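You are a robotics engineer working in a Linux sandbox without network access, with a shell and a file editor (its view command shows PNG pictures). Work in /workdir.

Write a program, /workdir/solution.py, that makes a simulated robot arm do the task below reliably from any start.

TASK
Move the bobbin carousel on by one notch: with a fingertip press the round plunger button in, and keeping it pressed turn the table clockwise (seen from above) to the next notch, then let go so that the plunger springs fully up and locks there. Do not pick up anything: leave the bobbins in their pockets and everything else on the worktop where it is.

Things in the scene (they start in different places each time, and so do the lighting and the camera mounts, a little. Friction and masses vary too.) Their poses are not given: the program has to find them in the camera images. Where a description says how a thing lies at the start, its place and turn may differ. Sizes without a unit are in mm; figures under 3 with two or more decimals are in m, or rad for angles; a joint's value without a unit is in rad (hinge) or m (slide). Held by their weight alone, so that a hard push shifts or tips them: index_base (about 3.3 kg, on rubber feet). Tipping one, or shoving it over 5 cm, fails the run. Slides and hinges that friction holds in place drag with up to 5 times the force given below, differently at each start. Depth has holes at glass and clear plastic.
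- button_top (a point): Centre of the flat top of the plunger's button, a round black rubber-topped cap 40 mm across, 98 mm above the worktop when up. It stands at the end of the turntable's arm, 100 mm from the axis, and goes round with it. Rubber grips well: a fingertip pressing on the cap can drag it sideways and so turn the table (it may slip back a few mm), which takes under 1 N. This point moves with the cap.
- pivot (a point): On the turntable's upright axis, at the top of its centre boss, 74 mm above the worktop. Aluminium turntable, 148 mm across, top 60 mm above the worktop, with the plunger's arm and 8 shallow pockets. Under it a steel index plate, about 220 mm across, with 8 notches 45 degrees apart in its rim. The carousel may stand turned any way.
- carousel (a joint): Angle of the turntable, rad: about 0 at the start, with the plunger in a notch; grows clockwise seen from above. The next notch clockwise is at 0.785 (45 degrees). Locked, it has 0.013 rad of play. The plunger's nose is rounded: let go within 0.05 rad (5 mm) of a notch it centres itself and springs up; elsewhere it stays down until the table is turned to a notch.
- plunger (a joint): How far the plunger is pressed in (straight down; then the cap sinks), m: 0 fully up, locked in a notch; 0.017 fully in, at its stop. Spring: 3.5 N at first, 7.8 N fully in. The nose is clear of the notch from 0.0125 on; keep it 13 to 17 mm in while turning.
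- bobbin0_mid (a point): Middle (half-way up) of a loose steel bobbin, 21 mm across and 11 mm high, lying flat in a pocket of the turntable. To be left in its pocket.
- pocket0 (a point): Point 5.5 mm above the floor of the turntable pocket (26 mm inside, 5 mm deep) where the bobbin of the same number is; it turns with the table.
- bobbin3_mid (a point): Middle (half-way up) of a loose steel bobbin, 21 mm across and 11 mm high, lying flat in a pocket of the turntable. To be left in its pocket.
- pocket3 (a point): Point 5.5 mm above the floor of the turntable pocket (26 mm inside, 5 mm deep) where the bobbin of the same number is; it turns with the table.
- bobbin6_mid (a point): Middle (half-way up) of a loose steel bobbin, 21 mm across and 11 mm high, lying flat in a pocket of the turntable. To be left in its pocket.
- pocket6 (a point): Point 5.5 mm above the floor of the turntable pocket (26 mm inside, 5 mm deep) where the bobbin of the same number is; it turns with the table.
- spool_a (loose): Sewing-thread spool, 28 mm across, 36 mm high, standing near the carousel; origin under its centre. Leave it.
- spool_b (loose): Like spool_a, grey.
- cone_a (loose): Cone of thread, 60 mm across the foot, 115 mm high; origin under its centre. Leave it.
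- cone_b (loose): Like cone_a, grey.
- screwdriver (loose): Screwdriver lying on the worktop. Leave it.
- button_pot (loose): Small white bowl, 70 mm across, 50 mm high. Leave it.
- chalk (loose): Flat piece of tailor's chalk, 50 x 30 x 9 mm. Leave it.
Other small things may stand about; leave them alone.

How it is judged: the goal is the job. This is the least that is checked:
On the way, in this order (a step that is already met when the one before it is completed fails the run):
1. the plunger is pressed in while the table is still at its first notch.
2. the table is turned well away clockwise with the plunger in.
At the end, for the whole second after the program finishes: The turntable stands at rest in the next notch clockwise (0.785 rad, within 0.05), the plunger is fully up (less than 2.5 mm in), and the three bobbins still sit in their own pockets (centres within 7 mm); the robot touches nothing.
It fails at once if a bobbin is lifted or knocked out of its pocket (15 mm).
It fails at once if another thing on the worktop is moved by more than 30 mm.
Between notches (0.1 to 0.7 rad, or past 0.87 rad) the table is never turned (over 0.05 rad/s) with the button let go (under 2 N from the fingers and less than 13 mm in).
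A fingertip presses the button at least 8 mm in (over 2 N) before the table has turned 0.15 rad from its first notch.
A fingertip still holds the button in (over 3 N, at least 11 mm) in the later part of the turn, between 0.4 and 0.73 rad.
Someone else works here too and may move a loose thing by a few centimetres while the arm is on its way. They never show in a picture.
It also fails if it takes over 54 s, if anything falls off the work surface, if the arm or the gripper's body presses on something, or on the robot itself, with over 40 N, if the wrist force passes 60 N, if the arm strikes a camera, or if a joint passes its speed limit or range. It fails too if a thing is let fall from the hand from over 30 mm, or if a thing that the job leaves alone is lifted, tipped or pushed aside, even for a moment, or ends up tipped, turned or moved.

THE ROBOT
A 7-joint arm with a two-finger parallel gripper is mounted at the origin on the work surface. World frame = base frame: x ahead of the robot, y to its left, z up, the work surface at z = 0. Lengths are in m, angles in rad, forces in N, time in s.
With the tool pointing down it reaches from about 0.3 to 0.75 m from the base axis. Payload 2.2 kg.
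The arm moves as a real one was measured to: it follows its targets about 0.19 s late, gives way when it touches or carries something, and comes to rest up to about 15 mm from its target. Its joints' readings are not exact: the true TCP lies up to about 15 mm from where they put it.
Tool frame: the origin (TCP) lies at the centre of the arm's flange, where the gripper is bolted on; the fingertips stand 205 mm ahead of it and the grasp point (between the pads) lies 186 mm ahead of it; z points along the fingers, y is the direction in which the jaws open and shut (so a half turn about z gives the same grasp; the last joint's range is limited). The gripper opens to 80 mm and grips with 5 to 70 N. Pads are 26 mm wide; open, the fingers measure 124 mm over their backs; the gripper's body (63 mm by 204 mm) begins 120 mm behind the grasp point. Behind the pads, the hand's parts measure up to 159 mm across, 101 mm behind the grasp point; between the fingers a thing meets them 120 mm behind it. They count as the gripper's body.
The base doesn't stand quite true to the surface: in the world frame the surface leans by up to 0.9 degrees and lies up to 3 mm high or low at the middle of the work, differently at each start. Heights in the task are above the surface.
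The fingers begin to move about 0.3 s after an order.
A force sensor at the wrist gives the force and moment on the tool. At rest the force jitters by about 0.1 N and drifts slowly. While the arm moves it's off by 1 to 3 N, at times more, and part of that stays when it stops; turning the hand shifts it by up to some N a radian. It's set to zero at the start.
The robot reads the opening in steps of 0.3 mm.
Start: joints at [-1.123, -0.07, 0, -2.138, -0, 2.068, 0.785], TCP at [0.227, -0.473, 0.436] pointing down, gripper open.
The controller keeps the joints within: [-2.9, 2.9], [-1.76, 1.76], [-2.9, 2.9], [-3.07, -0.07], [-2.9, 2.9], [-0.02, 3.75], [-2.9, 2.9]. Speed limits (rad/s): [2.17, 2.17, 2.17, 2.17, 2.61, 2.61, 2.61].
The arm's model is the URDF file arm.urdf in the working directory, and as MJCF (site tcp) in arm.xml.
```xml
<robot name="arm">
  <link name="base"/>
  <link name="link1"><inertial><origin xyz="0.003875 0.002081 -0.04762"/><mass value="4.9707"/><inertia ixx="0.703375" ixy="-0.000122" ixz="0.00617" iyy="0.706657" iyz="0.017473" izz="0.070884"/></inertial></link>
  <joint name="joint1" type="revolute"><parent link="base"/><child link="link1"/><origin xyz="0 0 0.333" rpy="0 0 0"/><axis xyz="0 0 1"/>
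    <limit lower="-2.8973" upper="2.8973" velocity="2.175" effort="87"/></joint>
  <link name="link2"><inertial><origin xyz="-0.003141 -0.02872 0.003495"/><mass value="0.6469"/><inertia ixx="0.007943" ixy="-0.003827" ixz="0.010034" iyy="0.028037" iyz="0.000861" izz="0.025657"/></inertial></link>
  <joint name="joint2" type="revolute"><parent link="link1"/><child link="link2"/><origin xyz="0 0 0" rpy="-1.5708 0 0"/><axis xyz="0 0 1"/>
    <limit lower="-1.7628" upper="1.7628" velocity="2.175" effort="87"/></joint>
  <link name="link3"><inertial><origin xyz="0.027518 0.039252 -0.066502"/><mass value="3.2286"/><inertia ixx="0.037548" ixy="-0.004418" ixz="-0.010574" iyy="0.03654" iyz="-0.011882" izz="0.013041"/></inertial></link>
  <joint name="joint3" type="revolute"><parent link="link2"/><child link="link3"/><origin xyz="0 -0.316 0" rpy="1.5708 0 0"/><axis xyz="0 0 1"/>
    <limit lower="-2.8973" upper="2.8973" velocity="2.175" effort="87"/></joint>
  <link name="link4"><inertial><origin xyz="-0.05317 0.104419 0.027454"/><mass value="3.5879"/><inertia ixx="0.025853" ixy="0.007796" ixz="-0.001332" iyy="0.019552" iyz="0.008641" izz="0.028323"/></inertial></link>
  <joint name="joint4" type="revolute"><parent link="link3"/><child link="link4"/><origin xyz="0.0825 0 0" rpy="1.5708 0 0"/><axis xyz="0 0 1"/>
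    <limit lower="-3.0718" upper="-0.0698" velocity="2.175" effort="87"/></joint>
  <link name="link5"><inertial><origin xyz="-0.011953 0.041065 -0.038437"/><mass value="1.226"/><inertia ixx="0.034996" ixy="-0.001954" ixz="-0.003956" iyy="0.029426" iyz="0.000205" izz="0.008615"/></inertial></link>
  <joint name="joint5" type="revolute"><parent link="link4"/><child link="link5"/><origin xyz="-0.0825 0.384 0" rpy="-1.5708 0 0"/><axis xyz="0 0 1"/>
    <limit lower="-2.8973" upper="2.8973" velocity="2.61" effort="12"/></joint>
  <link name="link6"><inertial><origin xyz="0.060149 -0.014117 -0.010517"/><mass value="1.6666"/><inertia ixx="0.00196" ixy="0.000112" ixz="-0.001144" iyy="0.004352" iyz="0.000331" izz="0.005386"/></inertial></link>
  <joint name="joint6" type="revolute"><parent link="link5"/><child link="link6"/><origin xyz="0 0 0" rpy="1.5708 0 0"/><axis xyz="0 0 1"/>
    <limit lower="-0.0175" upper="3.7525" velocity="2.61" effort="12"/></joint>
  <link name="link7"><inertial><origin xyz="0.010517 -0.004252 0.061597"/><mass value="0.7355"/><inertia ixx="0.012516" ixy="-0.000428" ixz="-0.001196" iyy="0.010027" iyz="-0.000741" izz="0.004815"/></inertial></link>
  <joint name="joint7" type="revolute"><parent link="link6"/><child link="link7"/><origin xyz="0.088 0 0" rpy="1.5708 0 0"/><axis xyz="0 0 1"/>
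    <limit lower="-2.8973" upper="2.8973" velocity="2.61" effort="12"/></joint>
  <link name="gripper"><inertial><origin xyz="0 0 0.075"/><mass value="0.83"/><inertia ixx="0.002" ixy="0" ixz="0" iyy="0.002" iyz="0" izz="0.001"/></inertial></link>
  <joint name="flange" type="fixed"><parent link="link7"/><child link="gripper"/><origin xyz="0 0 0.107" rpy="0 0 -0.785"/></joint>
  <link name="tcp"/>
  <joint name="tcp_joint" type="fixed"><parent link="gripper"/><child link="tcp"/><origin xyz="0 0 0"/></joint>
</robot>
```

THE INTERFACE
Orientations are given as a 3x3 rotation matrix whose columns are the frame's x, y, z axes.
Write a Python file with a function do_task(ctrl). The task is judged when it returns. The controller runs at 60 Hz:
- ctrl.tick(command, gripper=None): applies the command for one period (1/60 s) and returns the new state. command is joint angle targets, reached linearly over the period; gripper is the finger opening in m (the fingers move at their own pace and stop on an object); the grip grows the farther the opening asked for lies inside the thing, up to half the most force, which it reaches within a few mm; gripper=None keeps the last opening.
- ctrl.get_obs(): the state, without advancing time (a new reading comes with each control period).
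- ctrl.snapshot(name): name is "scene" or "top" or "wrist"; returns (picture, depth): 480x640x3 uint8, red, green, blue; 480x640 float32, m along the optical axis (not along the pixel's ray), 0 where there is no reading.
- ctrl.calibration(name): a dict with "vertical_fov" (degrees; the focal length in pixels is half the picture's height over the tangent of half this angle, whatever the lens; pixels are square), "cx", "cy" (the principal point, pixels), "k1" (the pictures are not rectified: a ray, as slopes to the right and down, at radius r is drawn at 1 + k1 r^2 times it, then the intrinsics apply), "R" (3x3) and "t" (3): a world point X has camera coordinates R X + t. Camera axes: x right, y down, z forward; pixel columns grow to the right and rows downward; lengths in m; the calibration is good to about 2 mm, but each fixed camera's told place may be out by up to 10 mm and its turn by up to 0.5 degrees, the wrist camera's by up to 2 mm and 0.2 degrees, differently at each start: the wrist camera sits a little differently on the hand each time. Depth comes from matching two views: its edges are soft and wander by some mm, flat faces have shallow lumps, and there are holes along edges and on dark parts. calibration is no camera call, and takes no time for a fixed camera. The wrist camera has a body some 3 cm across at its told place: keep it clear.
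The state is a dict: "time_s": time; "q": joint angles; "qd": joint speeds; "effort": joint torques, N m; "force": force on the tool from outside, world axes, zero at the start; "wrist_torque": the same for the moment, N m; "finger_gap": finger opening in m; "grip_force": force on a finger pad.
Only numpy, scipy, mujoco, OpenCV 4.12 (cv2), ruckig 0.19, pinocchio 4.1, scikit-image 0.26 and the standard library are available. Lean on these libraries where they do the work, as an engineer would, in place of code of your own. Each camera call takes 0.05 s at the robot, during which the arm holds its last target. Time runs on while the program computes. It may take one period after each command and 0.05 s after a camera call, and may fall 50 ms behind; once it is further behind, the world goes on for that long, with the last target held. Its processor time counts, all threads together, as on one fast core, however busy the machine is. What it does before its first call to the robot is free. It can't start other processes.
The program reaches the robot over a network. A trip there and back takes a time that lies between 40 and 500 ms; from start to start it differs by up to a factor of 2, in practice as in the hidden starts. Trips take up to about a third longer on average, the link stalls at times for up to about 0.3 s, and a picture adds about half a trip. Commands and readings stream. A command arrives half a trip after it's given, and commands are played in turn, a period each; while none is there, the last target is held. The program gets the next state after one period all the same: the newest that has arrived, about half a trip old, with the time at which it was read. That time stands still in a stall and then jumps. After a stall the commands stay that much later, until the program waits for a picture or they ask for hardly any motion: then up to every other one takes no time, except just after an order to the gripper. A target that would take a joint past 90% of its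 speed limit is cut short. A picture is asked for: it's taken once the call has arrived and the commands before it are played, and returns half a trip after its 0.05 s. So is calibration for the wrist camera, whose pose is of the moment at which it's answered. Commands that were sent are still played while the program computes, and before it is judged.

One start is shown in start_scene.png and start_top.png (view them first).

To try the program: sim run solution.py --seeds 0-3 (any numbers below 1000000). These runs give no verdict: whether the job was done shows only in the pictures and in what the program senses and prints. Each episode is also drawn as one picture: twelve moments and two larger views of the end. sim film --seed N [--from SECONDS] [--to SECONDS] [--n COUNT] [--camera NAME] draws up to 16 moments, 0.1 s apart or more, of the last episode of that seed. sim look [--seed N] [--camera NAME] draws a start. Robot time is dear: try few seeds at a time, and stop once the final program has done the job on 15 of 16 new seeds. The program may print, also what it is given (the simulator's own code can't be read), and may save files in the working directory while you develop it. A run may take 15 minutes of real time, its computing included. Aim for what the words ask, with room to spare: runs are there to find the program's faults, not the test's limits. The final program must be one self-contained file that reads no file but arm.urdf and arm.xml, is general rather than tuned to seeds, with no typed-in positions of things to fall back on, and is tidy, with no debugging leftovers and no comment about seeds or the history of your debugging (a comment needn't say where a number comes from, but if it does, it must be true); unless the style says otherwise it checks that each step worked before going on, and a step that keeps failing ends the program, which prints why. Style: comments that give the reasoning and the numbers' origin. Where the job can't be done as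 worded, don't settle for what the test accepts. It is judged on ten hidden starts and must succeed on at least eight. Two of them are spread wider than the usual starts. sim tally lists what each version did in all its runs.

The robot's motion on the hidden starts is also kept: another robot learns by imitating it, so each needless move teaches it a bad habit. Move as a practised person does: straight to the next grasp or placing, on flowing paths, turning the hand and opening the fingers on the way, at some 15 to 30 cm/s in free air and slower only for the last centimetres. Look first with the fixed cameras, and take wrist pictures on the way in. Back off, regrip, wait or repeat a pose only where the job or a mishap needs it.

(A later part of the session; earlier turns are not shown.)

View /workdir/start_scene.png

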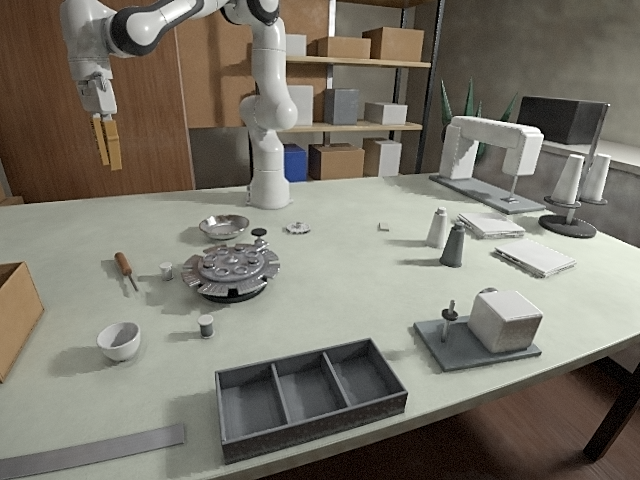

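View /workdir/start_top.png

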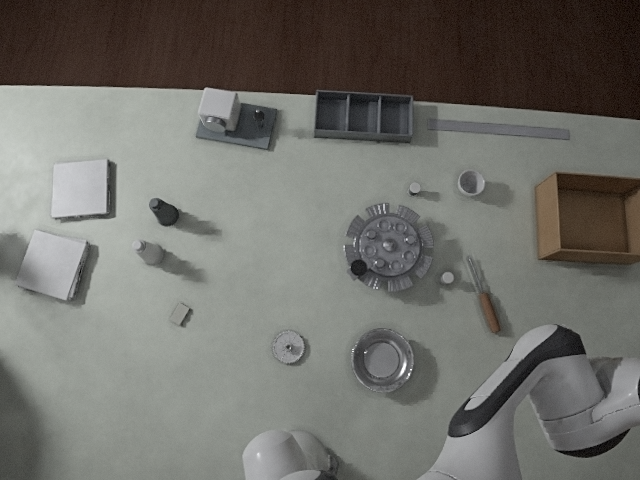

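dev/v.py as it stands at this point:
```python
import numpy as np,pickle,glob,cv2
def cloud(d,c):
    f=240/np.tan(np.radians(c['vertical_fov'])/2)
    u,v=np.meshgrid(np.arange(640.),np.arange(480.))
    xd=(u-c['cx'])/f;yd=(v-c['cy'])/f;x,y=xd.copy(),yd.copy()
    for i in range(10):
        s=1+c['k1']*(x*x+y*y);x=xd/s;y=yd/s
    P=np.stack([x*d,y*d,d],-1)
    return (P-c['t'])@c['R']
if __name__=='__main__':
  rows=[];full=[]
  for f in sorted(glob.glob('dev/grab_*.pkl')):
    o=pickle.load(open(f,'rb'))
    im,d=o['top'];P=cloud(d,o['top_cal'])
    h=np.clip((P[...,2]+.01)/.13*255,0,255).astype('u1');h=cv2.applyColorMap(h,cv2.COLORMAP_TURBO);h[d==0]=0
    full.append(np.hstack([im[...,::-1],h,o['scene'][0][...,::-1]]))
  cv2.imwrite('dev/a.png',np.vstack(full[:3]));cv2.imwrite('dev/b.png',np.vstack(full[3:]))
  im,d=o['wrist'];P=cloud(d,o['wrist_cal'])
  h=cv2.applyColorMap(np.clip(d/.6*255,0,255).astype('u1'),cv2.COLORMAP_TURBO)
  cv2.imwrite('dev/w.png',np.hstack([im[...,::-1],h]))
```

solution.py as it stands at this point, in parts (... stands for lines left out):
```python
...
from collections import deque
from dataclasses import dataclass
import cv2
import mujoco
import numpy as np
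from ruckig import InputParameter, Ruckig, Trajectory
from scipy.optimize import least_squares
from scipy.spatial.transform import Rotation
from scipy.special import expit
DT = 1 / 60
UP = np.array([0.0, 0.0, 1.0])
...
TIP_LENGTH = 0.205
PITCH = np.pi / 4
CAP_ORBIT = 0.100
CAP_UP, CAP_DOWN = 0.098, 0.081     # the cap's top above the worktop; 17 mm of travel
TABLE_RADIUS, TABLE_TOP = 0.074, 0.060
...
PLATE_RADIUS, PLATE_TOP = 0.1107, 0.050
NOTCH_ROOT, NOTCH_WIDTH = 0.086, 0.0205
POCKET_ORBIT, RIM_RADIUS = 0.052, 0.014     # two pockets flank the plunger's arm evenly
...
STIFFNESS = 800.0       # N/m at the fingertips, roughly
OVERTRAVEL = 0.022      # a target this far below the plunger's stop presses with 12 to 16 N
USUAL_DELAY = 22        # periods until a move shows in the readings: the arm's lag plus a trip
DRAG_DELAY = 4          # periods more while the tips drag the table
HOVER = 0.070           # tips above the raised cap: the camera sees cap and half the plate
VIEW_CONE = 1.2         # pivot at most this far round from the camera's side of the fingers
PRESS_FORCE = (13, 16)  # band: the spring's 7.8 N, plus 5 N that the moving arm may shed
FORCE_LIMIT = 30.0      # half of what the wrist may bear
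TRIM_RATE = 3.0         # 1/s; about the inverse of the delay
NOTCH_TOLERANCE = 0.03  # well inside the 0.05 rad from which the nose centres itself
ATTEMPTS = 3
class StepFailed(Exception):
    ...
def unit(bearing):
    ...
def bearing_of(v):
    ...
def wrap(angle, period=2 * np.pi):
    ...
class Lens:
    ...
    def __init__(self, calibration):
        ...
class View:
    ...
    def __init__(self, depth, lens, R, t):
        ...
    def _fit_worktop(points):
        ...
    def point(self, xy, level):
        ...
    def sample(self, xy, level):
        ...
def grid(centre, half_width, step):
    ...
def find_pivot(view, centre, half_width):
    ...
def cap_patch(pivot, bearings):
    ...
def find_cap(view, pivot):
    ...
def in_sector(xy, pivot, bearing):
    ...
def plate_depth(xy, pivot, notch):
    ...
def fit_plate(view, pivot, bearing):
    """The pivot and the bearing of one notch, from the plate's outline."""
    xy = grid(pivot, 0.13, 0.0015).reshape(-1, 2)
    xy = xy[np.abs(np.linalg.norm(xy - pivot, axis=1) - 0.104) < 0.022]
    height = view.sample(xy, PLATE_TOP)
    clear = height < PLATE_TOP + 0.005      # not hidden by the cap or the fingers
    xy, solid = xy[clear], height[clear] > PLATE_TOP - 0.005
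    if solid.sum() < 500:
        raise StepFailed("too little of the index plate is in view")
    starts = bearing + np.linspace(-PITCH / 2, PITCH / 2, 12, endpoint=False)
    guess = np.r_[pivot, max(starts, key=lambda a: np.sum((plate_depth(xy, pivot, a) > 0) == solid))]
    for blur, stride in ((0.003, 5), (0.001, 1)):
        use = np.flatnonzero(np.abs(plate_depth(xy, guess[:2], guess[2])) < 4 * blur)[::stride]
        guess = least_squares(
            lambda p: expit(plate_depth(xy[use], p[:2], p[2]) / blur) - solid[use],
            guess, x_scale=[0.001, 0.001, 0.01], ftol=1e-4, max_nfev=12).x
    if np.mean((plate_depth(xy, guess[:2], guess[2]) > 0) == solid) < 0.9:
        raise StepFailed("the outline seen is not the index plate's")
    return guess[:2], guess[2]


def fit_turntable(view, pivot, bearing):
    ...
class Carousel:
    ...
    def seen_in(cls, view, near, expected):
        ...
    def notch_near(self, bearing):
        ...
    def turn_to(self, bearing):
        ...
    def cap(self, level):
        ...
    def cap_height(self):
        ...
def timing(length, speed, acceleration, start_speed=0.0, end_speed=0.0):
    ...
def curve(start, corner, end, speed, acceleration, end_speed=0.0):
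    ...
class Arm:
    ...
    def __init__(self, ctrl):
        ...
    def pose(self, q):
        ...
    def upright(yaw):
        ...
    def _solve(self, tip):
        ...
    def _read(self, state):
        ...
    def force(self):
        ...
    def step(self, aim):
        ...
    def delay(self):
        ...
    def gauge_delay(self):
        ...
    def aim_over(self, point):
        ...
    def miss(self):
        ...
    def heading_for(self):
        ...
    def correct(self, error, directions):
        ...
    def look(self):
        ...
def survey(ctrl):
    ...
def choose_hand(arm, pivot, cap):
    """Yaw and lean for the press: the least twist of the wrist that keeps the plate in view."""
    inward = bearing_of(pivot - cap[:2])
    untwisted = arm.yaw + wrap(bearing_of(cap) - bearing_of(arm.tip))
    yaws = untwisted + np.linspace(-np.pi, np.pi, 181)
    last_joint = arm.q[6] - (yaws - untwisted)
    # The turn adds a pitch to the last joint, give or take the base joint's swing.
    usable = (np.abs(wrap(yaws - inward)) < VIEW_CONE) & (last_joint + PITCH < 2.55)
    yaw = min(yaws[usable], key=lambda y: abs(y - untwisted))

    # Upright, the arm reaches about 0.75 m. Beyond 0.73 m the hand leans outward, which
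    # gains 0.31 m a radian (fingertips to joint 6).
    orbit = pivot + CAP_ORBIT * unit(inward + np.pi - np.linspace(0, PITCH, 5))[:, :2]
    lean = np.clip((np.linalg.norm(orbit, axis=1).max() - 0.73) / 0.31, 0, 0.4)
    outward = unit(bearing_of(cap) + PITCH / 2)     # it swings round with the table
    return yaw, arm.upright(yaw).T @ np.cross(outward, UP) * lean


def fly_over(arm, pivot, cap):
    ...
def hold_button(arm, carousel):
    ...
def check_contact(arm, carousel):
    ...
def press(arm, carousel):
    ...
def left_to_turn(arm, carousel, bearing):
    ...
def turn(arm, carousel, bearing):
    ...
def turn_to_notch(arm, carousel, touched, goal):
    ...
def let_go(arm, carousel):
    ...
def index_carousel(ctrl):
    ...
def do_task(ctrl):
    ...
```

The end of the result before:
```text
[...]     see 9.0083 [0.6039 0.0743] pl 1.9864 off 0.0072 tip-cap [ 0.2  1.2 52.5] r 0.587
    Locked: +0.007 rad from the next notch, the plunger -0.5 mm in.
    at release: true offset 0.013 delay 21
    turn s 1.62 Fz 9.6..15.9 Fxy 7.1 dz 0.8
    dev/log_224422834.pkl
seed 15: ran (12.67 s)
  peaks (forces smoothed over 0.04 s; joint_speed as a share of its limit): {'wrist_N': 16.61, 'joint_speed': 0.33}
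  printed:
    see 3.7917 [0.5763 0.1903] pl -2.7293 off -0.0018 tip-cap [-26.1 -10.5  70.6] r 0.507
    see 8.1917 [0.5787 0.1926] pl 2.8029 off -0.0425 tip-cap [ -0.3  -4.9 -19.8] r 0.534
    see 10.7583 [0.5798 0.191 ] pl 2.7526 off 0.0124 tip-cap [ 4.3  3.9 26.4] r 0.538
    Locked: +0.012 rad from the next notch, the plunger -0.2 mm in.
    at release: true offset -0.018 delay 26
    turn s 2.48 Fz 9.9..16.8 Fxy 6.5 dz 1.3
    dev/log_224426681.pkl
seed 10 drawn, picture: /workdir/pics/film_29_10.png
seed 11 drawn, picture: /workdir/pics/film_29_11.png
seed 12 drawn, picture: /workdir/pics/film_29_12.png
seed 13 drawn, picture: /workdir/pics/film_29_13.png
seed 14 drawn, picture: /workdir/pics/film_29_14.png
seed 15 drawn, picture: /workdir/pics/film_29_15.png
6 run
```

```bash
cd /workdir; cat > dev/reach.py <<'E'
import sys;sys.path.insert(0,'.')
import solution as S,numpy as np,pickle,glob,copy
o=pickle.load(open(sorted(glob.glob('dev/grab_*.pkl'))[0],'rb'))
class C:
    def __init__(s):s.q=o['obs']['q'];s.t=0;s.Q=[]
    def get_obs(s):return dict(q=s.q,qd=0*s.q,time_s=s.t,force=np.array([0,0,14.]))
    def calibration(s,n):return o['wrist_cal']
    def tick(s,q,gripper):s.q=q;s.t+=1/60;s.Q.append(q);return s.get_obs()
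L=S.Lens(o['wrist_cal']);S.Lens=lambda c:L
worst=0;j7=[9,-9];tmax=0
for x in (.4,.5,.6,.68,.73):
  for y in (-.3,0,.3):
    for b in np.linspace(-np.pi,np.pi,12,endpoint=False):
        c=C();a=S.Arm(c);p=np.array([x,y]);cap=np.r_[p+.1*S.unit(b)[:2],.098]
        try:
            S.fly_over(a,p,cap);Q=np.array(c.Q);worst=max(worst,(abs(np.diff(Q,axis=0))*60/2.17).max());tmax=max(tmax,c.t)
            y0=a.yaw
            for z in np.linspace(.17,.05,6):a.step(np.r_[cap[:2],z])
            for t in np.linspace(0,.95,10):a.yaw=y0-t;a.step(np.r_[p+.1*S.unit(b-t)[:2],.05])
            for z in np.linspace(.05,.18,6):a.step(np.r_[a.aim[:2],z])
            Q=np.array(c.Q);j7=[min(j7[0],Q[:,6].min()),max(j7[1],Q[:,6].max())]
        except Exception as e:print(x,y,round(b,2),'r %.2f'%np.hypot(*cap[:2]),repr(e),a.q.round(2))
print(worst,j7,tmax)
E
OMP_NUM_THREADS=1 python3 dev/reach.py
cat > dev/fault.py <<'E'

_ttn=turn_to_notch;N=[0]
def turn_to_notch(arm,carousel,touched,goal):
    N[0]+=1
    if N[0]==1:
        turn(arm,carousel,bearing_of(touched[:2]-carousel.pivot)+carousel.turn_to(goal)+FAULT);raise StepFailed('forced')
    _ttn(arm,carousel,touched,goal)
_sv=survey
def survey(ctrl):
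    p,c=_sv(ctrl);d=(p-c[:2])*.45;return p+d,c+np.r_[d,0]
E
(cat solution.py; echo FAULT=0.06; cat dev/fault.py dev/tail.py) > dev/f1.py
(sed 's/max() - 0.73) \/ 0.31/max() - 0.60) \/ 0.31/' solution.py; cat dev/tail.py; cat <<'E'
_dt=do_task
def do_task(ctrl):
    a=ctrl.snapshot('scene')[0];_dt(ctrl);b=ctrl.snapshot('scene')[0]
    cv2.imwrite('dev/diff.png',np.hstack([b[...,::-1],np.clip(cv2.absdiff(a,b)*3.,0,255).astype('u1')]))
E
) > dev/f2.py
sim run dev/f1.py --seeds 3-4; sim run dev/f2.py --seeds 3
```

View /workdir/dev/diff.png

```text
0.7762892924980382 [np.float64(-2.3190308860077993), np.float64(2.765852603188142)] 4.566666666666656
seed 3: ran (16.75 s)
  peaks (forces smoothed over 0.04 s; joint_speed as a share of its limit): {'wrist_N': 18.53, 'joint_speed': 0.5}
  printed:
    see 3.475 [ 0.5656 -0.1556] pl 0.1459 off -0.0058 tip-cap [-63.7   1.   66.6] r 0.679
    Backing off: forced.
    see 9.4333 [ 0.5632 -0.1572] pl -0.5554 off -0.0871 tip-cap [ 3.7 -3.3 53. ] r 0.681
    Not locked: -0.087 rad from the next notch, the plunger 11.0 mm in.
    see 12.8833 [ 0.5634 -0.1555] pl -0.6016 off -0.0379 tip-cap [ -3.7  -0.8 -19.1] r 0.680
    see 14.9 [ 0.563  -0.1571] pl -0.6427 off -0.0026 tip-cap [-2.3 -3.4 53. ] r 0.679
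    Locked: -0.003 rad from the next notch, the plunger -0.4 mm in.
    at release: true offset -0.135 delay 24
    turn s 3.67 Fz 9.3..16.1 Fxy 9.7 dz 0.4
    dev/log_224478391.pkl
seed 4: ran (16.22 s)
  peaks (forces smoothed over 0.04 s; joint_speed as a share of its limit): {'wrist_N': 18.14, 'joint_speed': 0.33}
  printed:
    see 3.5 [0.5596 0.0721] pl -2.8054 off -0.0004 tip-cap [12.   9.6 61.5] r 0.467
    Backing off: forced.
    see 9.4 [0.5608 0.0724] pl 2.7863 off -0.0946 tip-cap [ 7.1  2.6 46.2] r 0.479
    Not locked: -0.095 rad from the next notch, the plunger 11.5 mm in.
    see 12.3833 [0.5606 0.0744] pl 2.7241 off -0.0262 tip-cap [ -4.1  -4.5 -17.1] r 0.483
    see 14.4417 [0.5614 0.073 ] pl 2.6846 off 0.0067 tip-cap [ 2.6  1.6 45.9] r 0.486
    Locked: +0.007 rad from the next notch, the plunger -0.3 mm in.
    at release: true offset -0.070 delay 24
    turn s 2.90 Fz 11.5..18.0 Fxy 7.0 dz 0.1
    dev/log_224476677.pkl
seed 3 drawn, picture: /workdir/pics/film_31_3.png
seed 4 drawn, picture: /workdir/pics/film_31_4.png
2 run
seed 3: ran (12.37 s)
  peaks (forces smoothed over 0.04 s; joint_speed as a share of its limit): {'wrist_N': 18.8, 'joint_speed': 0.55}
  printed:
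    see 3.7333 [ 0.5663 -0.1552] pl 0.1463 off 0.0012 tip-cap [-26.4   1.7  67.1] r 0.680
    see 8.1917 [ 0.5639 -0.1532] pl -0.5916 off -0.0502 tip-cap [ -0.7   1.  -19. ] r 0.680
    see 10.35 [ 0.5632 -0.1548] pl -0.6481 off 0.0098 tip-cap [-2.3 -5.2 54.3] r 0.678
    Locked: +0.010 rad from the next notch, the plunger -0.8 mm in.
    at release: true offset -0.007 delay 23
    turn s 2.67 Fz 10.8..15.8 Fxy 10.0 dz 0.3
    dev/log_224491398.pkl
seed 3 drawn, picture: /workdir/pics/film_32_3.png
1 run
```

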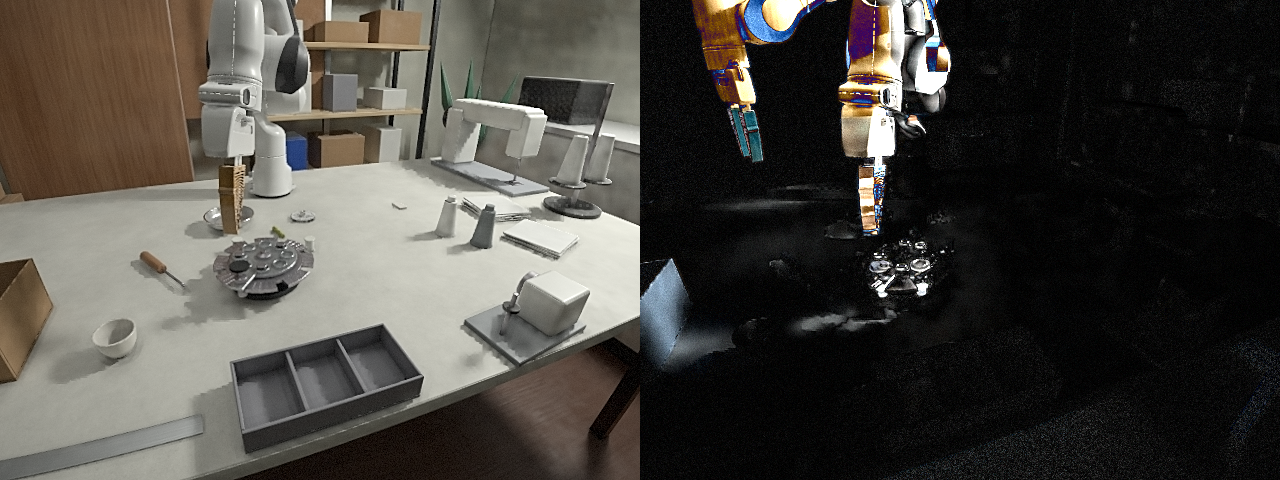

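```bash
cd /workdir; sed -n '1,55p;245,600p' solution.py; awk 'length>100{print FILENAME": "FNR}' solution.py
```

```text
"""Move the bobbin carousel on by one notch.

A fixed camera finds the carousel. The hand flies to just above the button, shutting its
fingers on the way, and one wrist picture fixes the pivot and the notches. The fingertips
press the button to its stop, swing round the pivot with it, and let go once a second
picture shows the plunger under the next notch. A last picture checks that it has locked.

The arm is soft and has some 8 mm of frictional dead band, so its targets are trimmed all
the time: by the measured position where the tips are free to move, by the wrist force
where the carousel holds them (down, and along the turntable's arm).

Units are m, rad, N and s. Bearings are anticlockwise from x, so the turn lowers them.
"""
from collections import deque
from dataclasses import dataclass

import cv2
import mujoco
import numpy as np
from ruckig import InputParameter, Ruckig, Trajectory
from scipy.optimize import least_squares
from scipy.spatial.transform import Rotation
from scipy.special import expit

DT = 1 / 60
UP = np.array([0.0, 0.0, 1.0])

# From the task's description.
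TIP_LENGTH = 0.205
PITCH = np.pi / 4
CAP_ORBIT = 0.100
CAP_UP, CAP_DOWN = 0.098, 0.081     # the cap's top above the worktop; 17 mm of travel
TABLE_RADIUS, TABLE_TOP = 0.074, 0.060

# Measured in wrist depth pictures.
PLATE_RADIUS, PLATE_TOP = 0.1107, 0.050
NOTCH_ROOT, NOTCH_WIDTH = 0.086, 0.0205
POCKET_ORBIT, RIM_RADIUS = 0.052, 0.014     # two pockets flank the plunger's arm evenly

# Measured on the arm while it pressed the button.
STIFFNESS = 800.0       # N/m at the fingertips, roughly
OVERTRAVEL = 0.022      # a target this far below the plunger's stop presses with 12 to 16 N
USUAL_DELAY = 22        # periods until a move shows in the readings: the arm's lag plus a trip
DRAG_DELAY = 4          # periods more while the tips drag the table

HOVER = 0.070           # tips above the raised cap: the camera sees cap and half the plate
VIEW_CONE = 1.2         # pivot at most this far round from the camera's side of the fingers
PRESS_FORCE = (13, 16)  # band: the spring's 7.8 N, plus 5 N that the moving arm may shed
FORCE_LIMIT = 30.0      # half of what the wrist may bear
TRIM_RATE = 3.0         # 1/s; about the inverse of the delay
NOTCH_TOLERANCE = 0.03  # well inside the 0.05 rad from which the nose centres itself
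ATTEMPTS = 3


class StepFailed(Exception):
        """Search round `near`; the plunger's `expected` bearing serves if the fingers hide the cap."""
        pivot = find_pivot(view, near, 0.2)
        rough = find_cap(view, pivot)
        if rough is None:
            rough = expected
        pivot, notch = fit_plate(view, pivot, rough)
        return cls(view, pivot, fit_turntable(view, pivot, rough), notch)

    def notch_near(self, bearing):
        return bearing + wrap(self.notch - bearing, PITCH)

    def turn_to(self, bearing):
        """The turn that brings the plunger under the notch nearest to the bearing."""
        return wrap(self.notch_near(bearing) - self.plunger)

    def cap(self, level):
        return self.view.point(self.pivot + CAP_ORBIT * unit(self.plunger)[:2], level)

    def cap_height(self):
        height = self.view.sample(cap_patch(self.pivot, self.plunger), CAP_UP)
        height = height[(height > 0.076) & (height < 0.112)]
        if len(height) < 5:
            raise StepFailed("the cap's height cannot be read")
        return np.median(height)


# ------------------------------------------------------------------------------- moving

def timing(length, speed, acceleration, start_speed=0.0, end_speed=0.0):
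    """The distance gone after each period of a jerk-limited move."""
    move = InputParameter(1)
    move.current_position, move.target_position = [0.0], [length]
    move.current_velocity, move.target_velocity = [start_speed], [end_speed]
    move.max_velocity, move.max_acceleration = [speed], [acceleration]
    move.max_jerk = [5 * acceleration]      # acceleration builds up over 0.2 s
    trajectory = Trajectory(1)
    Ruckig(1).calculate(move, trajectory)
    count = max(1, round(trajectory.duration / DT))
    return [trajectory.at_time(trajectory.duration * (i + 1) / count)[0][0] for i in range(count)]


def curve(start, corner, end, speed, acceleration, end_speed=0.0):
    """Points, one a period, on the parabola that rounds a corner, each with its share of the way."""
    u = np.linspace(0, 1, 200)[:, None]
    path = (1 - u) ** 2 * start + 2 * u * (1 - u) * corner + u ** 2 * end
    arc = np.r_[0, np.cumsum(np.linalg.norm(np.diff(path, axis=0), axis=1))]
    gone = np.array(timing(arc[-1], speed, acceleration, end_speed=end_speed))
    return zip(np.stack([np.interp(gone, arc, axis) for axis in path.T], -1), gone / arc[-1])


class Arm:
    """Leads the shut fingertips: target = aim + trim, with the hand pointing down."""

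    def __init__(self, ctrl):
        self.model = mujoco.MjModel.from_xml_path("arm.xml")
        self.data = mujoco.MjData(self.model)
        self.ctrl = ctrl
        self._read(ctrl.get_obs())
        self.q = self.state["q"].copy()
        self.aim, hand = self.pose(self.q)
        self.yaw = bearing_of(hand[:, 0])   # the wrist camera is on the hand's +x side
        self.lean = np.zeros(3)             # rotation vector in the hand's frame
        self.trim = np.zeros(3)
        self.force_zero = np.zeros(3)
        self.sent = deque([(self.aim, self.trim)] * 90, maxlen=90)     # 1.5 s of orders
        self.base_delay = USUAL_DELAY
        self.stale = 0      # periods for which no new reading has come
        self.backlog = 0    # periods by which a stall has made the orders later

        # The arm is at rest now, so the camera's told pose gives its mount on the hand.
        calibration = ctrl.calibration("wrist")
        self.lens = Lens(calibration)
        self.mount_R = calibration["R"] @ hand
        self.mount_t = calibration["R"] @ self.aim + calibration["t"]

    def pose(self, q):
        """Position of the fingertips and orientation of the hand."""
        self.data.qpos[:] = q
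        mujoco.mj_kinematics(self.model, self.data)
        site = self.data.site("tcp")
        hand = site.xmat.reshape(3, 3).copy()
        return site.xpos + TIP_LENGTH * hand[:, 2], hand

    @staticmethod
    def upright(yaw):
        return np.column_stack([unit(yaw), unit(yaw - np.pi / 2), -UP])

    def _solve(self, tip):
        """Newton steps from the last target. Joint 3 stays put, which keeps the elbow up."""
        hand = self.upright(self.yaw) @ Rotation.from_rotvec(self.lean).as_matrix()
        free = [0, 1, 3, 4, 5, 6]
        q, jacobian = self.q.copy(), np.zeros((6, 7))
        for _ in range(8):
            at, turned = self.pose(q)
            error = np.r_[tip - at, Rotation.from_matrix(hand @ turned.T).as_rotvec()]
            if np.abs(error).max() < 2e-5:
                low, high = self.model.jnt_range.T
                if np.all((q > low + 0.03) & (q < high - 0.03)):
                    return q
                break
            mujoco.mj_comPos(self.model, self.data)
            mujoco.mj_jac(self.model, self.data, jacobian[:3], jacobian[3:], at,
                          self.model.body("gripper").id)
            q[free] += np.linalg.solve(jacobian[:, free], error)
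        raise StepFailed(f"the point {tip.round(3)} is out of reach")

    def _read(self, state):
        self.state = state
        self.tip = self.pose(state["q"])[0]

    @property
    def force(self):
        return self.state["force"] - self.force_zero

    def step(self, aim):
        self.q = self._solve(aim + self.trim)
        self.aim = aim
        self.sent.append((aim, self.trim))
        before = self.state["time_s"]
        self._read(self.ctrl.tick(self.q, gripper=0.0))
        self.stale = 0 if self.state["time_s"] > before else self.stale + 1
        self.backlog = max(self.backlog, self.stale)

    @property
    def delay(self):
        """How many periods ago the order was given that the newest reading reflects."""
        return min(self.base_delay + self.backlog + self.stale, 80)

    def gauge_delay(self):
        """On a fast move, the age of the aim that the tips have just reached, less any stall."""
        distances = np.linalg.norm([aim - self.tip for aim, _ in self.sent], axis=1)
        return len(distances) - distances.argmin() - self.backlog - self.stale

    def aim_over(self, point):
        """Shift the aim to above or below a point; the trim takes up the shift, so nothing jumps."""
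        shift = (point - self.aim) * [1, 1, 0]
        self.aim, self.trim = self.aim + shift, self.trim - shift
        self.sent.extend([(aim + shift, trim - shift) for aim, trim in self.sent])

    def miss(self):
        """Level offset from the tips to where they should be by now.

        The delay is known only to about 0.07 s, so the nearest aim that may be due counts.
        """
        due = np.array([self.sent[i - self.delay][0] for i in range(-4, 5)])
        offsets = (due - self.tip) * [1, 1, 0]
        return offsets[np.linalg.norm(offsets, axis=1).argmin()]

    def heading_for(self):
        """Where the tips will stop if nothing more is ordered: the reading plus what is under way."""
        aim, trim = self.sent[-self.delay - DRAG_DELAY]
        return self.tip + (self.aim + self.trim) - (aim + trim)

    def correct(self, error, directions):
        """Integrate an error into the trim along the given unit vectors.

        Trim that is still on its way is taken off the error (a Smith predictor).
        """
        if not self.stale:
            axes = np.array(directions)
            pending = self.trim - self.sent[-self.delay][1]
            change = TRIM_RATE * DT * axes.T @ (axes @ (error - pending))
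            self.trim = np.clip(self.trim + change, -0.03, 0.03)

    def look(self):
        """A wrist view, and where the joint readings put the tips when it was taken."""
        before = self.state
        depth = self.ctrl.snapshot("wrist")[1]
        self._read(self.ctrl.get_obs())
        # Between the two readings lie the stall's backlog, a trip, the picture's 0.05 s and
        # half a trip. The arm may still be settling, so its joints are interpolated with a cubic.
        after = self.state
        span = max(after["time_s"] - before["time_s"], 0.1)
        late = min((self.backlog + self.stale) * DT, span - 0.1)
        s = (late + (span - late - 0.05) / 1.5) / span
        self.sent.extend([self.sent[-1]] * round((span - late) / DT))
        self.stale = self.backlog = 0
        q = (before["q"] + s * s * (3 - 2 * s) * (after["q"] - before["q"])
             + span * s * (1 - s) * ((1 - s) * before["qd"] - s * after["qd"]))
        tip, hand = self.pose(q)
        R = self.mount_R @ hand.T
        return View(depth, self.lens, R, self.mount_t - R @ tip), tip


# ------------------------------------------------------------------------------ the job

def survey(ctrl):
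    """Rough places of pivot and cap, good to some 2 cm, from a fixed camera."""
    for name in ("top", "scene"):
        depth = ctrl.snapshot(name)[1]
        calibration = ctrl.calibration(name)
        try:
            view = View(depth, Lens(calibration), calibration["R"], calibration["t"])
            pivot = find_pivot(view, np.array([0.45, 0.0]), 0.6)    # all that the arm reaches
            bearing = find_cap(view, pivot)
            if bearing is None:
                raise StepFailed("the button is not in the picture")
            return pivot, view.point(pivot + CAP_ORBIT * unit(bearing)[:2], CAP_UP)
        except StepFailed as failure:
            print(f"{name} camera: {failure}")
    raise StepFailed("neither fixed camera finds the carousel's button")


def choose_hand(arm, pivot, cap):
    """Yaw and lean for the press: the least twist of the wrist that keeps the plate in view."""
    inward = bearing_of(pivot - cap[:2])
    untwisted = arm.yaw + wrap(bearing_of(cap) - bearing_of(arm.tip))
    yaws = untwisted + np.linspace(-np.pi, np.pi, 181)
    last_joint = arm.q[6] - (yaws - untwisted)
    # The turn adds a pitch to the last joint, give or take the base joint's swing.
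    usable = (np.abs(wrap(yaws - inward)) < VIEW_CONE) & (last_joint + PITCH < 2.55)
    yaw = min(yaws[usable], key=lambda y: abs(y - untwisted))

    # Upright, the arm reaches about 0.75 m. Beyond 0.73 m the hand leans outward, which
    # gains 0.31 m a radian (fingertips to joint 6).
    orbit = pivot + CAP_ORBIT * unit(inward + np.pi - np.linspace(0, PITCH, 5))[:, :2]
    lean = np.clip((np.linalg.norm(orbit, axis=1).max() - 0.73) / 0.31, 0, 0.4)
    outward = unit(bearing_of(cap) + PITCH / 2)     # it swings round with the table
    return yaw, arm.upright(yaw).T @ np.cross(outward, UP) * lean


def fly_over(arm, pivot, cap):
    """One sweep to the hover point, which ends going down like the press that follows."""
    yaw, lean = choose_hand(arm, pivot, cap)
    start, start_yaw, start_lean = arm.aim, arm.yaw, arm.lean
    end = cap + HOVER * UP
    corner = start + 0.9 * (end - start)
    corner[2] = max(start[2], end[2])
    # 0.28 m/s, or less where the hand would have to twist at over 1.4 rad/s.
    speed = min(0.28, 1.4 * np.linalg.norm(end - start) / max(abs(yaw - start_yaw), 0.1))
    delays = []
    for point, share in curve(start, corner, end, speed, 0.5):
        blend = 0.5 * share + 0.5 * share * share * (3 - 2 * share)
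        arm.yaw = start_yaw + blend * (yaw - start_yaw)
        arm.lean = start_lean + blend * (lean - start_lean)
        arm.step(point)
        if 0.5 < share < 0.9:
            delays.append(arm.gauge_delay())
    # The link differs from start to start, and this sweep is the one move fast enough to time it.
    arm.base_delay = int(np.clip(np.median(delays), 14, 50))
    # The lagging arm still makes 10 cm/s here, too fast to pose a picture; 0.13 s on, a third.
    for _ in range(8):
        arm.step(end)


def hold_button(arm, carousel):
    """One period's trim for the tips on the cap: press down, and neither push nor pull the pivot."""
    force = arm.force
    outward = unit(bearing_of(arm.tip[:2] - carousel.pivot))
    excess = outward * (force @ outward) + UP * (force[2] - np.clip(force[2], *PRESS_FORCE))
    # Half weight, because the sensor is off by some N while the arm moves.
    arm.correct(0.5 * excess / STIFFNESS, [outward, UP])


def check_contact(arm, carousel):
    if np.linalg.norm(arm.force) > FORCE_LIMIT:
        raise StepFailed(f"the force rose to {np.linalg.norm(arm.force):.0f} N")
    # Below the plunger's stop with no spring against them, the tips have missed or slid off.
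    if arm.tip[2] < carousel.cap(CAP_DOWN)[2] - 0.005 and arm.force[2] < 3:
        raise StepFailed("the fingertips are not on the button")


def press(arm, carousel):
    """Come down on the cap and push it to its stop. Returns where the tips met it."""
    top, bottom = carousel.cap(CAP_UP), carousel.cap(CAP_DOWN)
    arm.force_zero = arm.state["force"]
    arm.aim_over(arm.tip)
    start = arm.aim

    # The sideways correction comes first, so that the trim has settled by the touch.
    touch_speed = 0.045
    corner = np.r_[top[:2], start[2] - 0.015]
    path = [point for point, _ in curve(start, corner, top, 0.15, 0.7, touch_speed)]
    path += [top - UP * gone for gone in
             timing(top[2] - bottom[2] + OVERTRAVEL, touch_speed, 0.3, start_speed=touch_speed)]

    touched = None
    for i in range(len(path) + 180):
        # The spring resists with 3.5 N at once; higher up, such a reading is the sensor's error.
        if touched is None and arm.force[2] > 2.5 and arm.tip[2] < top[2] + 0.004:
            touched = arm.tip
            arm.aim_over(touched)
        if touched is None:
            arm.correct(arm.miss(), np.eye(3)[:2])
        elif i > len(path) + arm.delay // 2:    # the planned depth was not enough
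            hold_button(arm, carousel)
        point = path[min(i, len(path) - 1)]
        arm.step(point if touched is None else np.r_[touched[:2], point[2]])
        check_contact(arm, carousel)
        # 9 N is more than the spring gives; the height (13 mm in) rules out a jam part-way.
        bottomed = arm.force[2] > 9 and arm.tip[2] < bottom[2] + 0.004
        if bottomed and touched is not None and i >= len(path) - 1:
            return touched
    raise StepFailed("the button did not go down to its stop")


def left_to_turn(arm, carousel, bearing):
    """The angle from where the tips are heading to a bearing from the pivot."""
    return wrap(bearing - bearing_of(arm.heading_for()[:2] - carousel.pivot))


def turn(arm, carousel, bearing):
    """Swing the tips round the pivot to a bearing, the button held down. Returns the sense.

    The hand turns with the table, so that the tips neither slide nor twist on the cap.
    The target runs on one way only until the tips are heading for the bearing: that
    takes up the dead band, whatever its size, without hunting.
    """
    pivot = np.r_[carousel.pivot, 0.0]
    sense = np.sign(left_to_turn(arm, carousel, bearing))
    rate = 0.0
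    for _ in range(300):
        left = sense * left_to_turn(arm, carousel, bearing)
        if left <= 0:
            return sense
        # Up to 7 cm/s at the cap, easing to 6 mm/s so that a misjudged delay costs about 1 mm.
        rate = min(rate + 2.5 * DT, 0.7, 0.06 + 2.5 * left)
        swing = Rotation.from_rotvec(sense * rate * DT * UP)
        aim = pivot + swing.apply(arm.aim - pivot)
        aim[2] += carousel.view.plane[:2] @ (aim - arm.aim)[:2]     # the worktop may lean
        arm.yaw += sense * rate * DT
        arm.trim = swing.apply(arm.trim)
        hold_button(arm, carousel)
        arm.step(aim)
        check_contact(arm, carousel)
    raise StepFailed("the table does not turn")


def turn_to_notch(arm, carousel, touched, goal):
    """Turn, and keep the button down until a picture has given the place of the notch.

    Over the swing the joint readings overstate the table's turn by up to 0.05 rad, so it
    usually ends a few mm short. That is the good side: going on is quick and exact, while
    going back has to cross the dead band.
    """
    bearing = bearing_of(touched[:2] - carousel.pivot) + carousel.turn_to(goal)
    for _ in range(ATTEMPTS):
        sense = turn(arm, carousel, bearing)
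        view, tip = arm.look()
        seen = Carousel.seen_in(view, carousel.pivot, bearing)
        bearing = bearing_of(tip[:2] - carousel.pivot) + seen.turn_to(goal)
        left = sense * left_to_turn(arm, carousel, bearing)
        if 0 < left < 0.1:      # for a last centimetre the same way, the readings will do
            turn(arm, carousel, bearing)
            return
        if abs(left) < NOTCH_TOLERANCE:
            return
    raise StepFailed(f"the table stays {abs(left):.3f} rad off the notch")


def let_go(arm, carousel):
    """Straight up to the hover height, gently at first so that the nose finds its notch."""
    start = arm.aim
    for gone in timing(carousel.cap(CAP_UP)[2] + HOVER - start[2] - arm.trim[2], 0.18, 0.3):
        arm.step(start + UP * gone)

solution.py: 203
solution.py: 245
solution.py: 287
solution.py: 379
solution.py: 394
solution.py: 491
```

```bash
cd /workdir; python3 - <<'E'
s=open('solution.py').read()
def rep(a,b):
    global s
    assert s.count(a)==1,a
    s=s.replace(a,b)
rep("TABLE_RADIUS, TABLE_TOP = 0.074, 0.060","TABLE_TOP = 0.060")
rep("# Measured on the arm while it pressed the button.","# Measured on the arm.")
rep("""press the button to its stop, swing round the pivot with it, and let go once a second
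picture shows the plunger under the next notch. A last picture checks that it has locked.
""","""press the button to its stop and swing round the pivot with it; a second picture gives the
last few mm to the next notch. They let go, and a last picture checks that it has locked.
""")
rep("by up to 0.05 rad, so it","by some 0.03 rad, so it")
rep("Search round `near`; the plunger's `expected` bearing serves if the fingers hide the cap.","Search round `near`; the `expected` bearing serves if the fingers hide the cap.")
rep("Points, one a period, on the parabola that rounds a corner, each with its share of the way.","Points, one a period, on a parabola round a corner, each with its share of the way.")
rep("Shift the aim to above or below a point; the trim takes up the shift, so nothing jumps.","Shift the aim to above or below a point; the trim takes that up, so nothing jumps.")
rep("Where the tips will stop if nothing more is ordered: the reading plus what is under way.","Where the tips stop if nothing more is ordered: the reading plus what is under way.")
rep("One period's trim for the tips on the cap: press down, and neither push nor pull the pivot.","One period's trim for the tips on the cap: press down, but put no load on the pivot.")
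rep("""    guess = np.r_[pivot, max(starts, key=lambda a: np.sum((plate_depth(xy, pivot, a) > 0) == solid))]
""","""    notch = max(starts, key=lambda a: np.sum((plate_depth(xy, pivot, a) > 0) == solid))
    guess = np.r_[pivot, notch]
""")
open('solution.py','w').write(s)
E
sim run solution.py --seeds 100-115 | grep -v drawn; sim tally
```

```text
seed 100: ran (10.77 s)
  peaks (forces smoothed over 0.04 s; joint_speed as a share of its limit): {'wrist_N': 18.76, 'joint_speed': 0.33}
  printed:
    Locked: -0.000 rad from the next notch, the plunger -0.6 mm in.
seed 101: ran (12.26 s)
  peaks (forces smoothed over 0.04 s; joint_speed as a share of its limit): {'wrist_N': 19.2, 'joint_speed': 0.5}
  printed:
    Locked: -0.012 rad from the next notch, the plunger -0.3 mm in.
seed 102: ran (12.08 s)
  peaks (forces smoothed over 0.04 s; joint_speed as a share of its limit): {'wrist_N': 15.51, 'joint_speed': 0.29}
  printed:
    Locked: +0.011 rad from the next notch, the plunger -0.3 mm in.
seed 103: ran (11.34 s)
  peaks (forces smoothed over 0.04 s; joint_speed as a share of its limit): {'wrist_N': 13.26, 'joint_speed': 0.3}
  printed:
    Locked: -0.010 rad from the next notch, the plunger -0.1 mm in.
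seed 104: ran (11.7 s)
  peaks (forces smoothed over 0.04 s; joint_speed as a share of its limit): {'wrist_N': 16.1, 'joint_speed': 0.32}
  printed:
    Locked: +0.004 rad from the next notch, the plunger -0.2 mm in.
seed 105: ran (11.77 s)
  peaks (forces smoothed over 0.04 s; joint_speed as a share of its limit): {'wrist_N': 15.93, 'joint_speed': 0.43}
  printed:
    Locked: -0.009 rad from the next notch, the plunger -0.3 mm in.
seed 106: ran (11.72 s)
  peaks (forces smoothed over 0.04 s; joint_speed as a share of its limit): {'wrist_N': 15.51, 'joint_speed': 0.46}
  printed:
    Locked: -0.000 rad from the next notch, the plunger -0.2 mm in.
seed 107: ran (11.17 s)
  peaks (forces smoothed over 0.04 s; joint_speed as a share of its limit): {'wrist_N': 13.99, 'joint_speed': 0.28}
  printed:
    Locked: +0.002 rad from the next notch, the plunger -0.5 mm in.
seed 108: ran (12.1 s)
  peaks (forces smoothed over 0.04 s; joint_speed as a share of its limit): {'wrist_N': 16.4, 'joint_speed': 0.29}
  printed:
    Locked: -0.007 rad from the next notch, the plunger -0.6 mm in.
seed 109: ran (12.6 s)
  peaks (forces smoothed over 0.04 s; joint_speed as a share of its limit): {'wrist_N': 15.04, 'joint_speed': 0.28}
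  printed:
    Locked: +0.002 rad from the next notch, the plunger -0.5 mm in.
seed 110: ran (11.94 s)
  peaks (forces smoothed over 0.04 s; joint_speed as a share of its limit): {'wrist_N': 18.49, 'joint_speed': 0.41}
  printed:
    Locked: -0.012 rad from the next notch, the plunger -0.4 mm in.
seed 111: ran (12.02 s)
  peaks (forces smoothed over 0.04 s; joint_speed as a share of its limit): {'wrist_N': 13.32, 'joint_speed': 0.25}
  printed:
    Locked: -0.010 rad from the next notch, the plunger 0.5 mm in.
seed 112: ran (11.18 s)
  peaks (forces smoothed over 0.04 s; joint_speed as a share of its limit): {'wrist_N': 17.24, 'joint_speed': 0.32}
  printed:
    Locked: -0.001 rad from the next notch, the plunger -0.2 mm in.
seed 113: ran (11.75 s)
  peaks (forces smoothed over 0.04 s; joint_speed as a share of its limit): {'wrist_N': 13.41, 'joint_speed': 0.48}
  printed:
    Locked: +0.000 rad from the next notch, the plunger -0.7 mm in.
seed 114: ran (12.42 s)
  peaks (forces smoothed over 0.04 s; joint_speed as a share of its limit): {'wrist_N': 14.0, 'joint_speed': 0.49}
  printed:
    Locked: +0.004 rad from the next notch, the plunger -0.3 mm in.
seed 115: ran (11.84 s)
  peaks (forces smoothed over 0.04 s; joint_speed as a share of its limit): {'wrist_N': 13.16, 'joint_speed': 0.3}
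  printed:
    Locked: +0.001 rad from the next notch, the plunger -0.2 mm in.
16 run
version 1, dev/grab.py: 6 runs, on seeds 0-5; peak wrist force 0 N, highest fall 0 mm, largest shift of a thing to be left alone 0 mm
version 2, dev/exp1.py: 2 runs, on seeds 0-1; peak wrist force 20 N, highest fall 0 mm, largest shift of a thing to be left alone 0 mm
version 3, dev/dbg.py: 3 runs, on seeds 0-2; peak wrist force 15 N, highest fall 0 mm, largest shift of a thing to be left alone 0 mm
version 4, dev/dbg.py: 4 runs, on seeds 1-4; peak wrist force 18 N, highest fall 0 mm, largest shift of a thing to be left alone 0 mm
version 5, dev/dbg.py: 8 runs, on seeds 10-17; peak wrist force 18 N, highest fall 0 mm, largest shift of a thing to be left alone 0 mm
version 6, dev/dbg.py: 6 runs, on seeds 10-15; peak wrist force 19 N, highest fall 0 mm, largest shift of a thing to be left alone 0 mm
version 7, dev/f1.py: 2 runs, on seeds 3-4; peak wrist force 18 N, highest fall 0 mm, largest shift of a thing to be left alone 0 mm
version 8, dev/f2.py: 1 runs, on seeds 3; peak wrist force 19 N, highest fall 0 mm, largest shift of a thing to be left alone 0 mm
version 9, solution.py as it stands: 16 runs, on seeds 100-115; peak wrist force 19 N, highest fall 0 mm, largest shift of a thing to be left alone 0 mm
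```

```bash
cd /workdir; python3 - <<'E'
import cv2,glob,numpy as np
T=[]
for s in range(100,116):
    im=cv2.imread(glob.glob('pics/film_*_%d.png'%s)[0]);T.append(cv2.resize(im[675:,:600],(480,360)))
cv2.imwrite('dev/a.png',np.vstack([np.hstack(T[i:i+4]) for i in range(0,16,4)]))
E
sim film --seed 101 --from 0.5 --to 11 --n 16
```

View /workdir/dev/a.png

```text
picture: /workdir/pics/part_0_101.png
```

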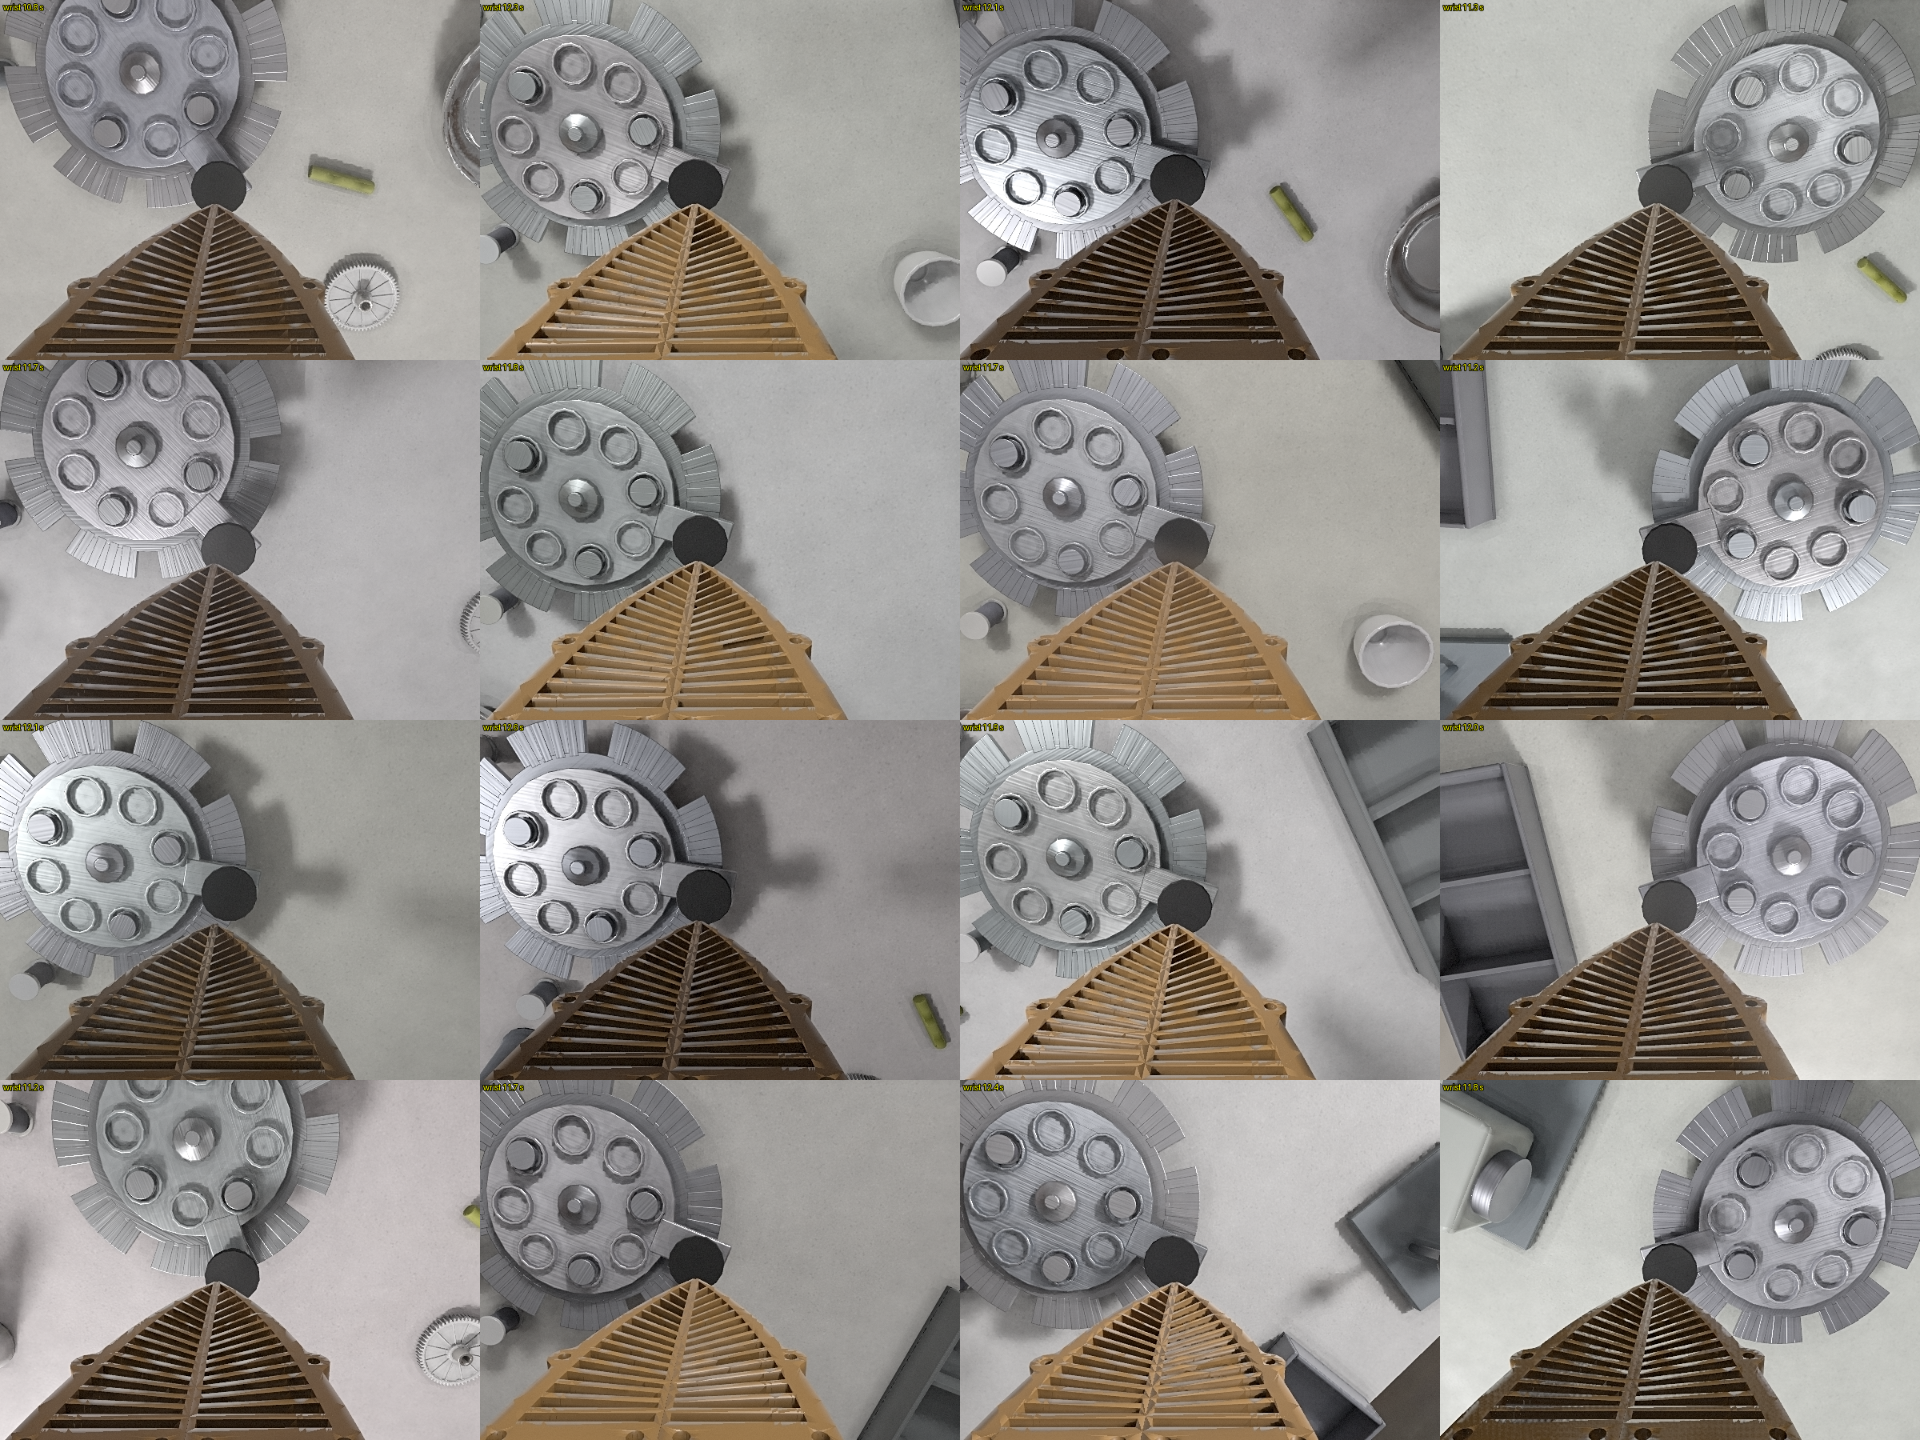

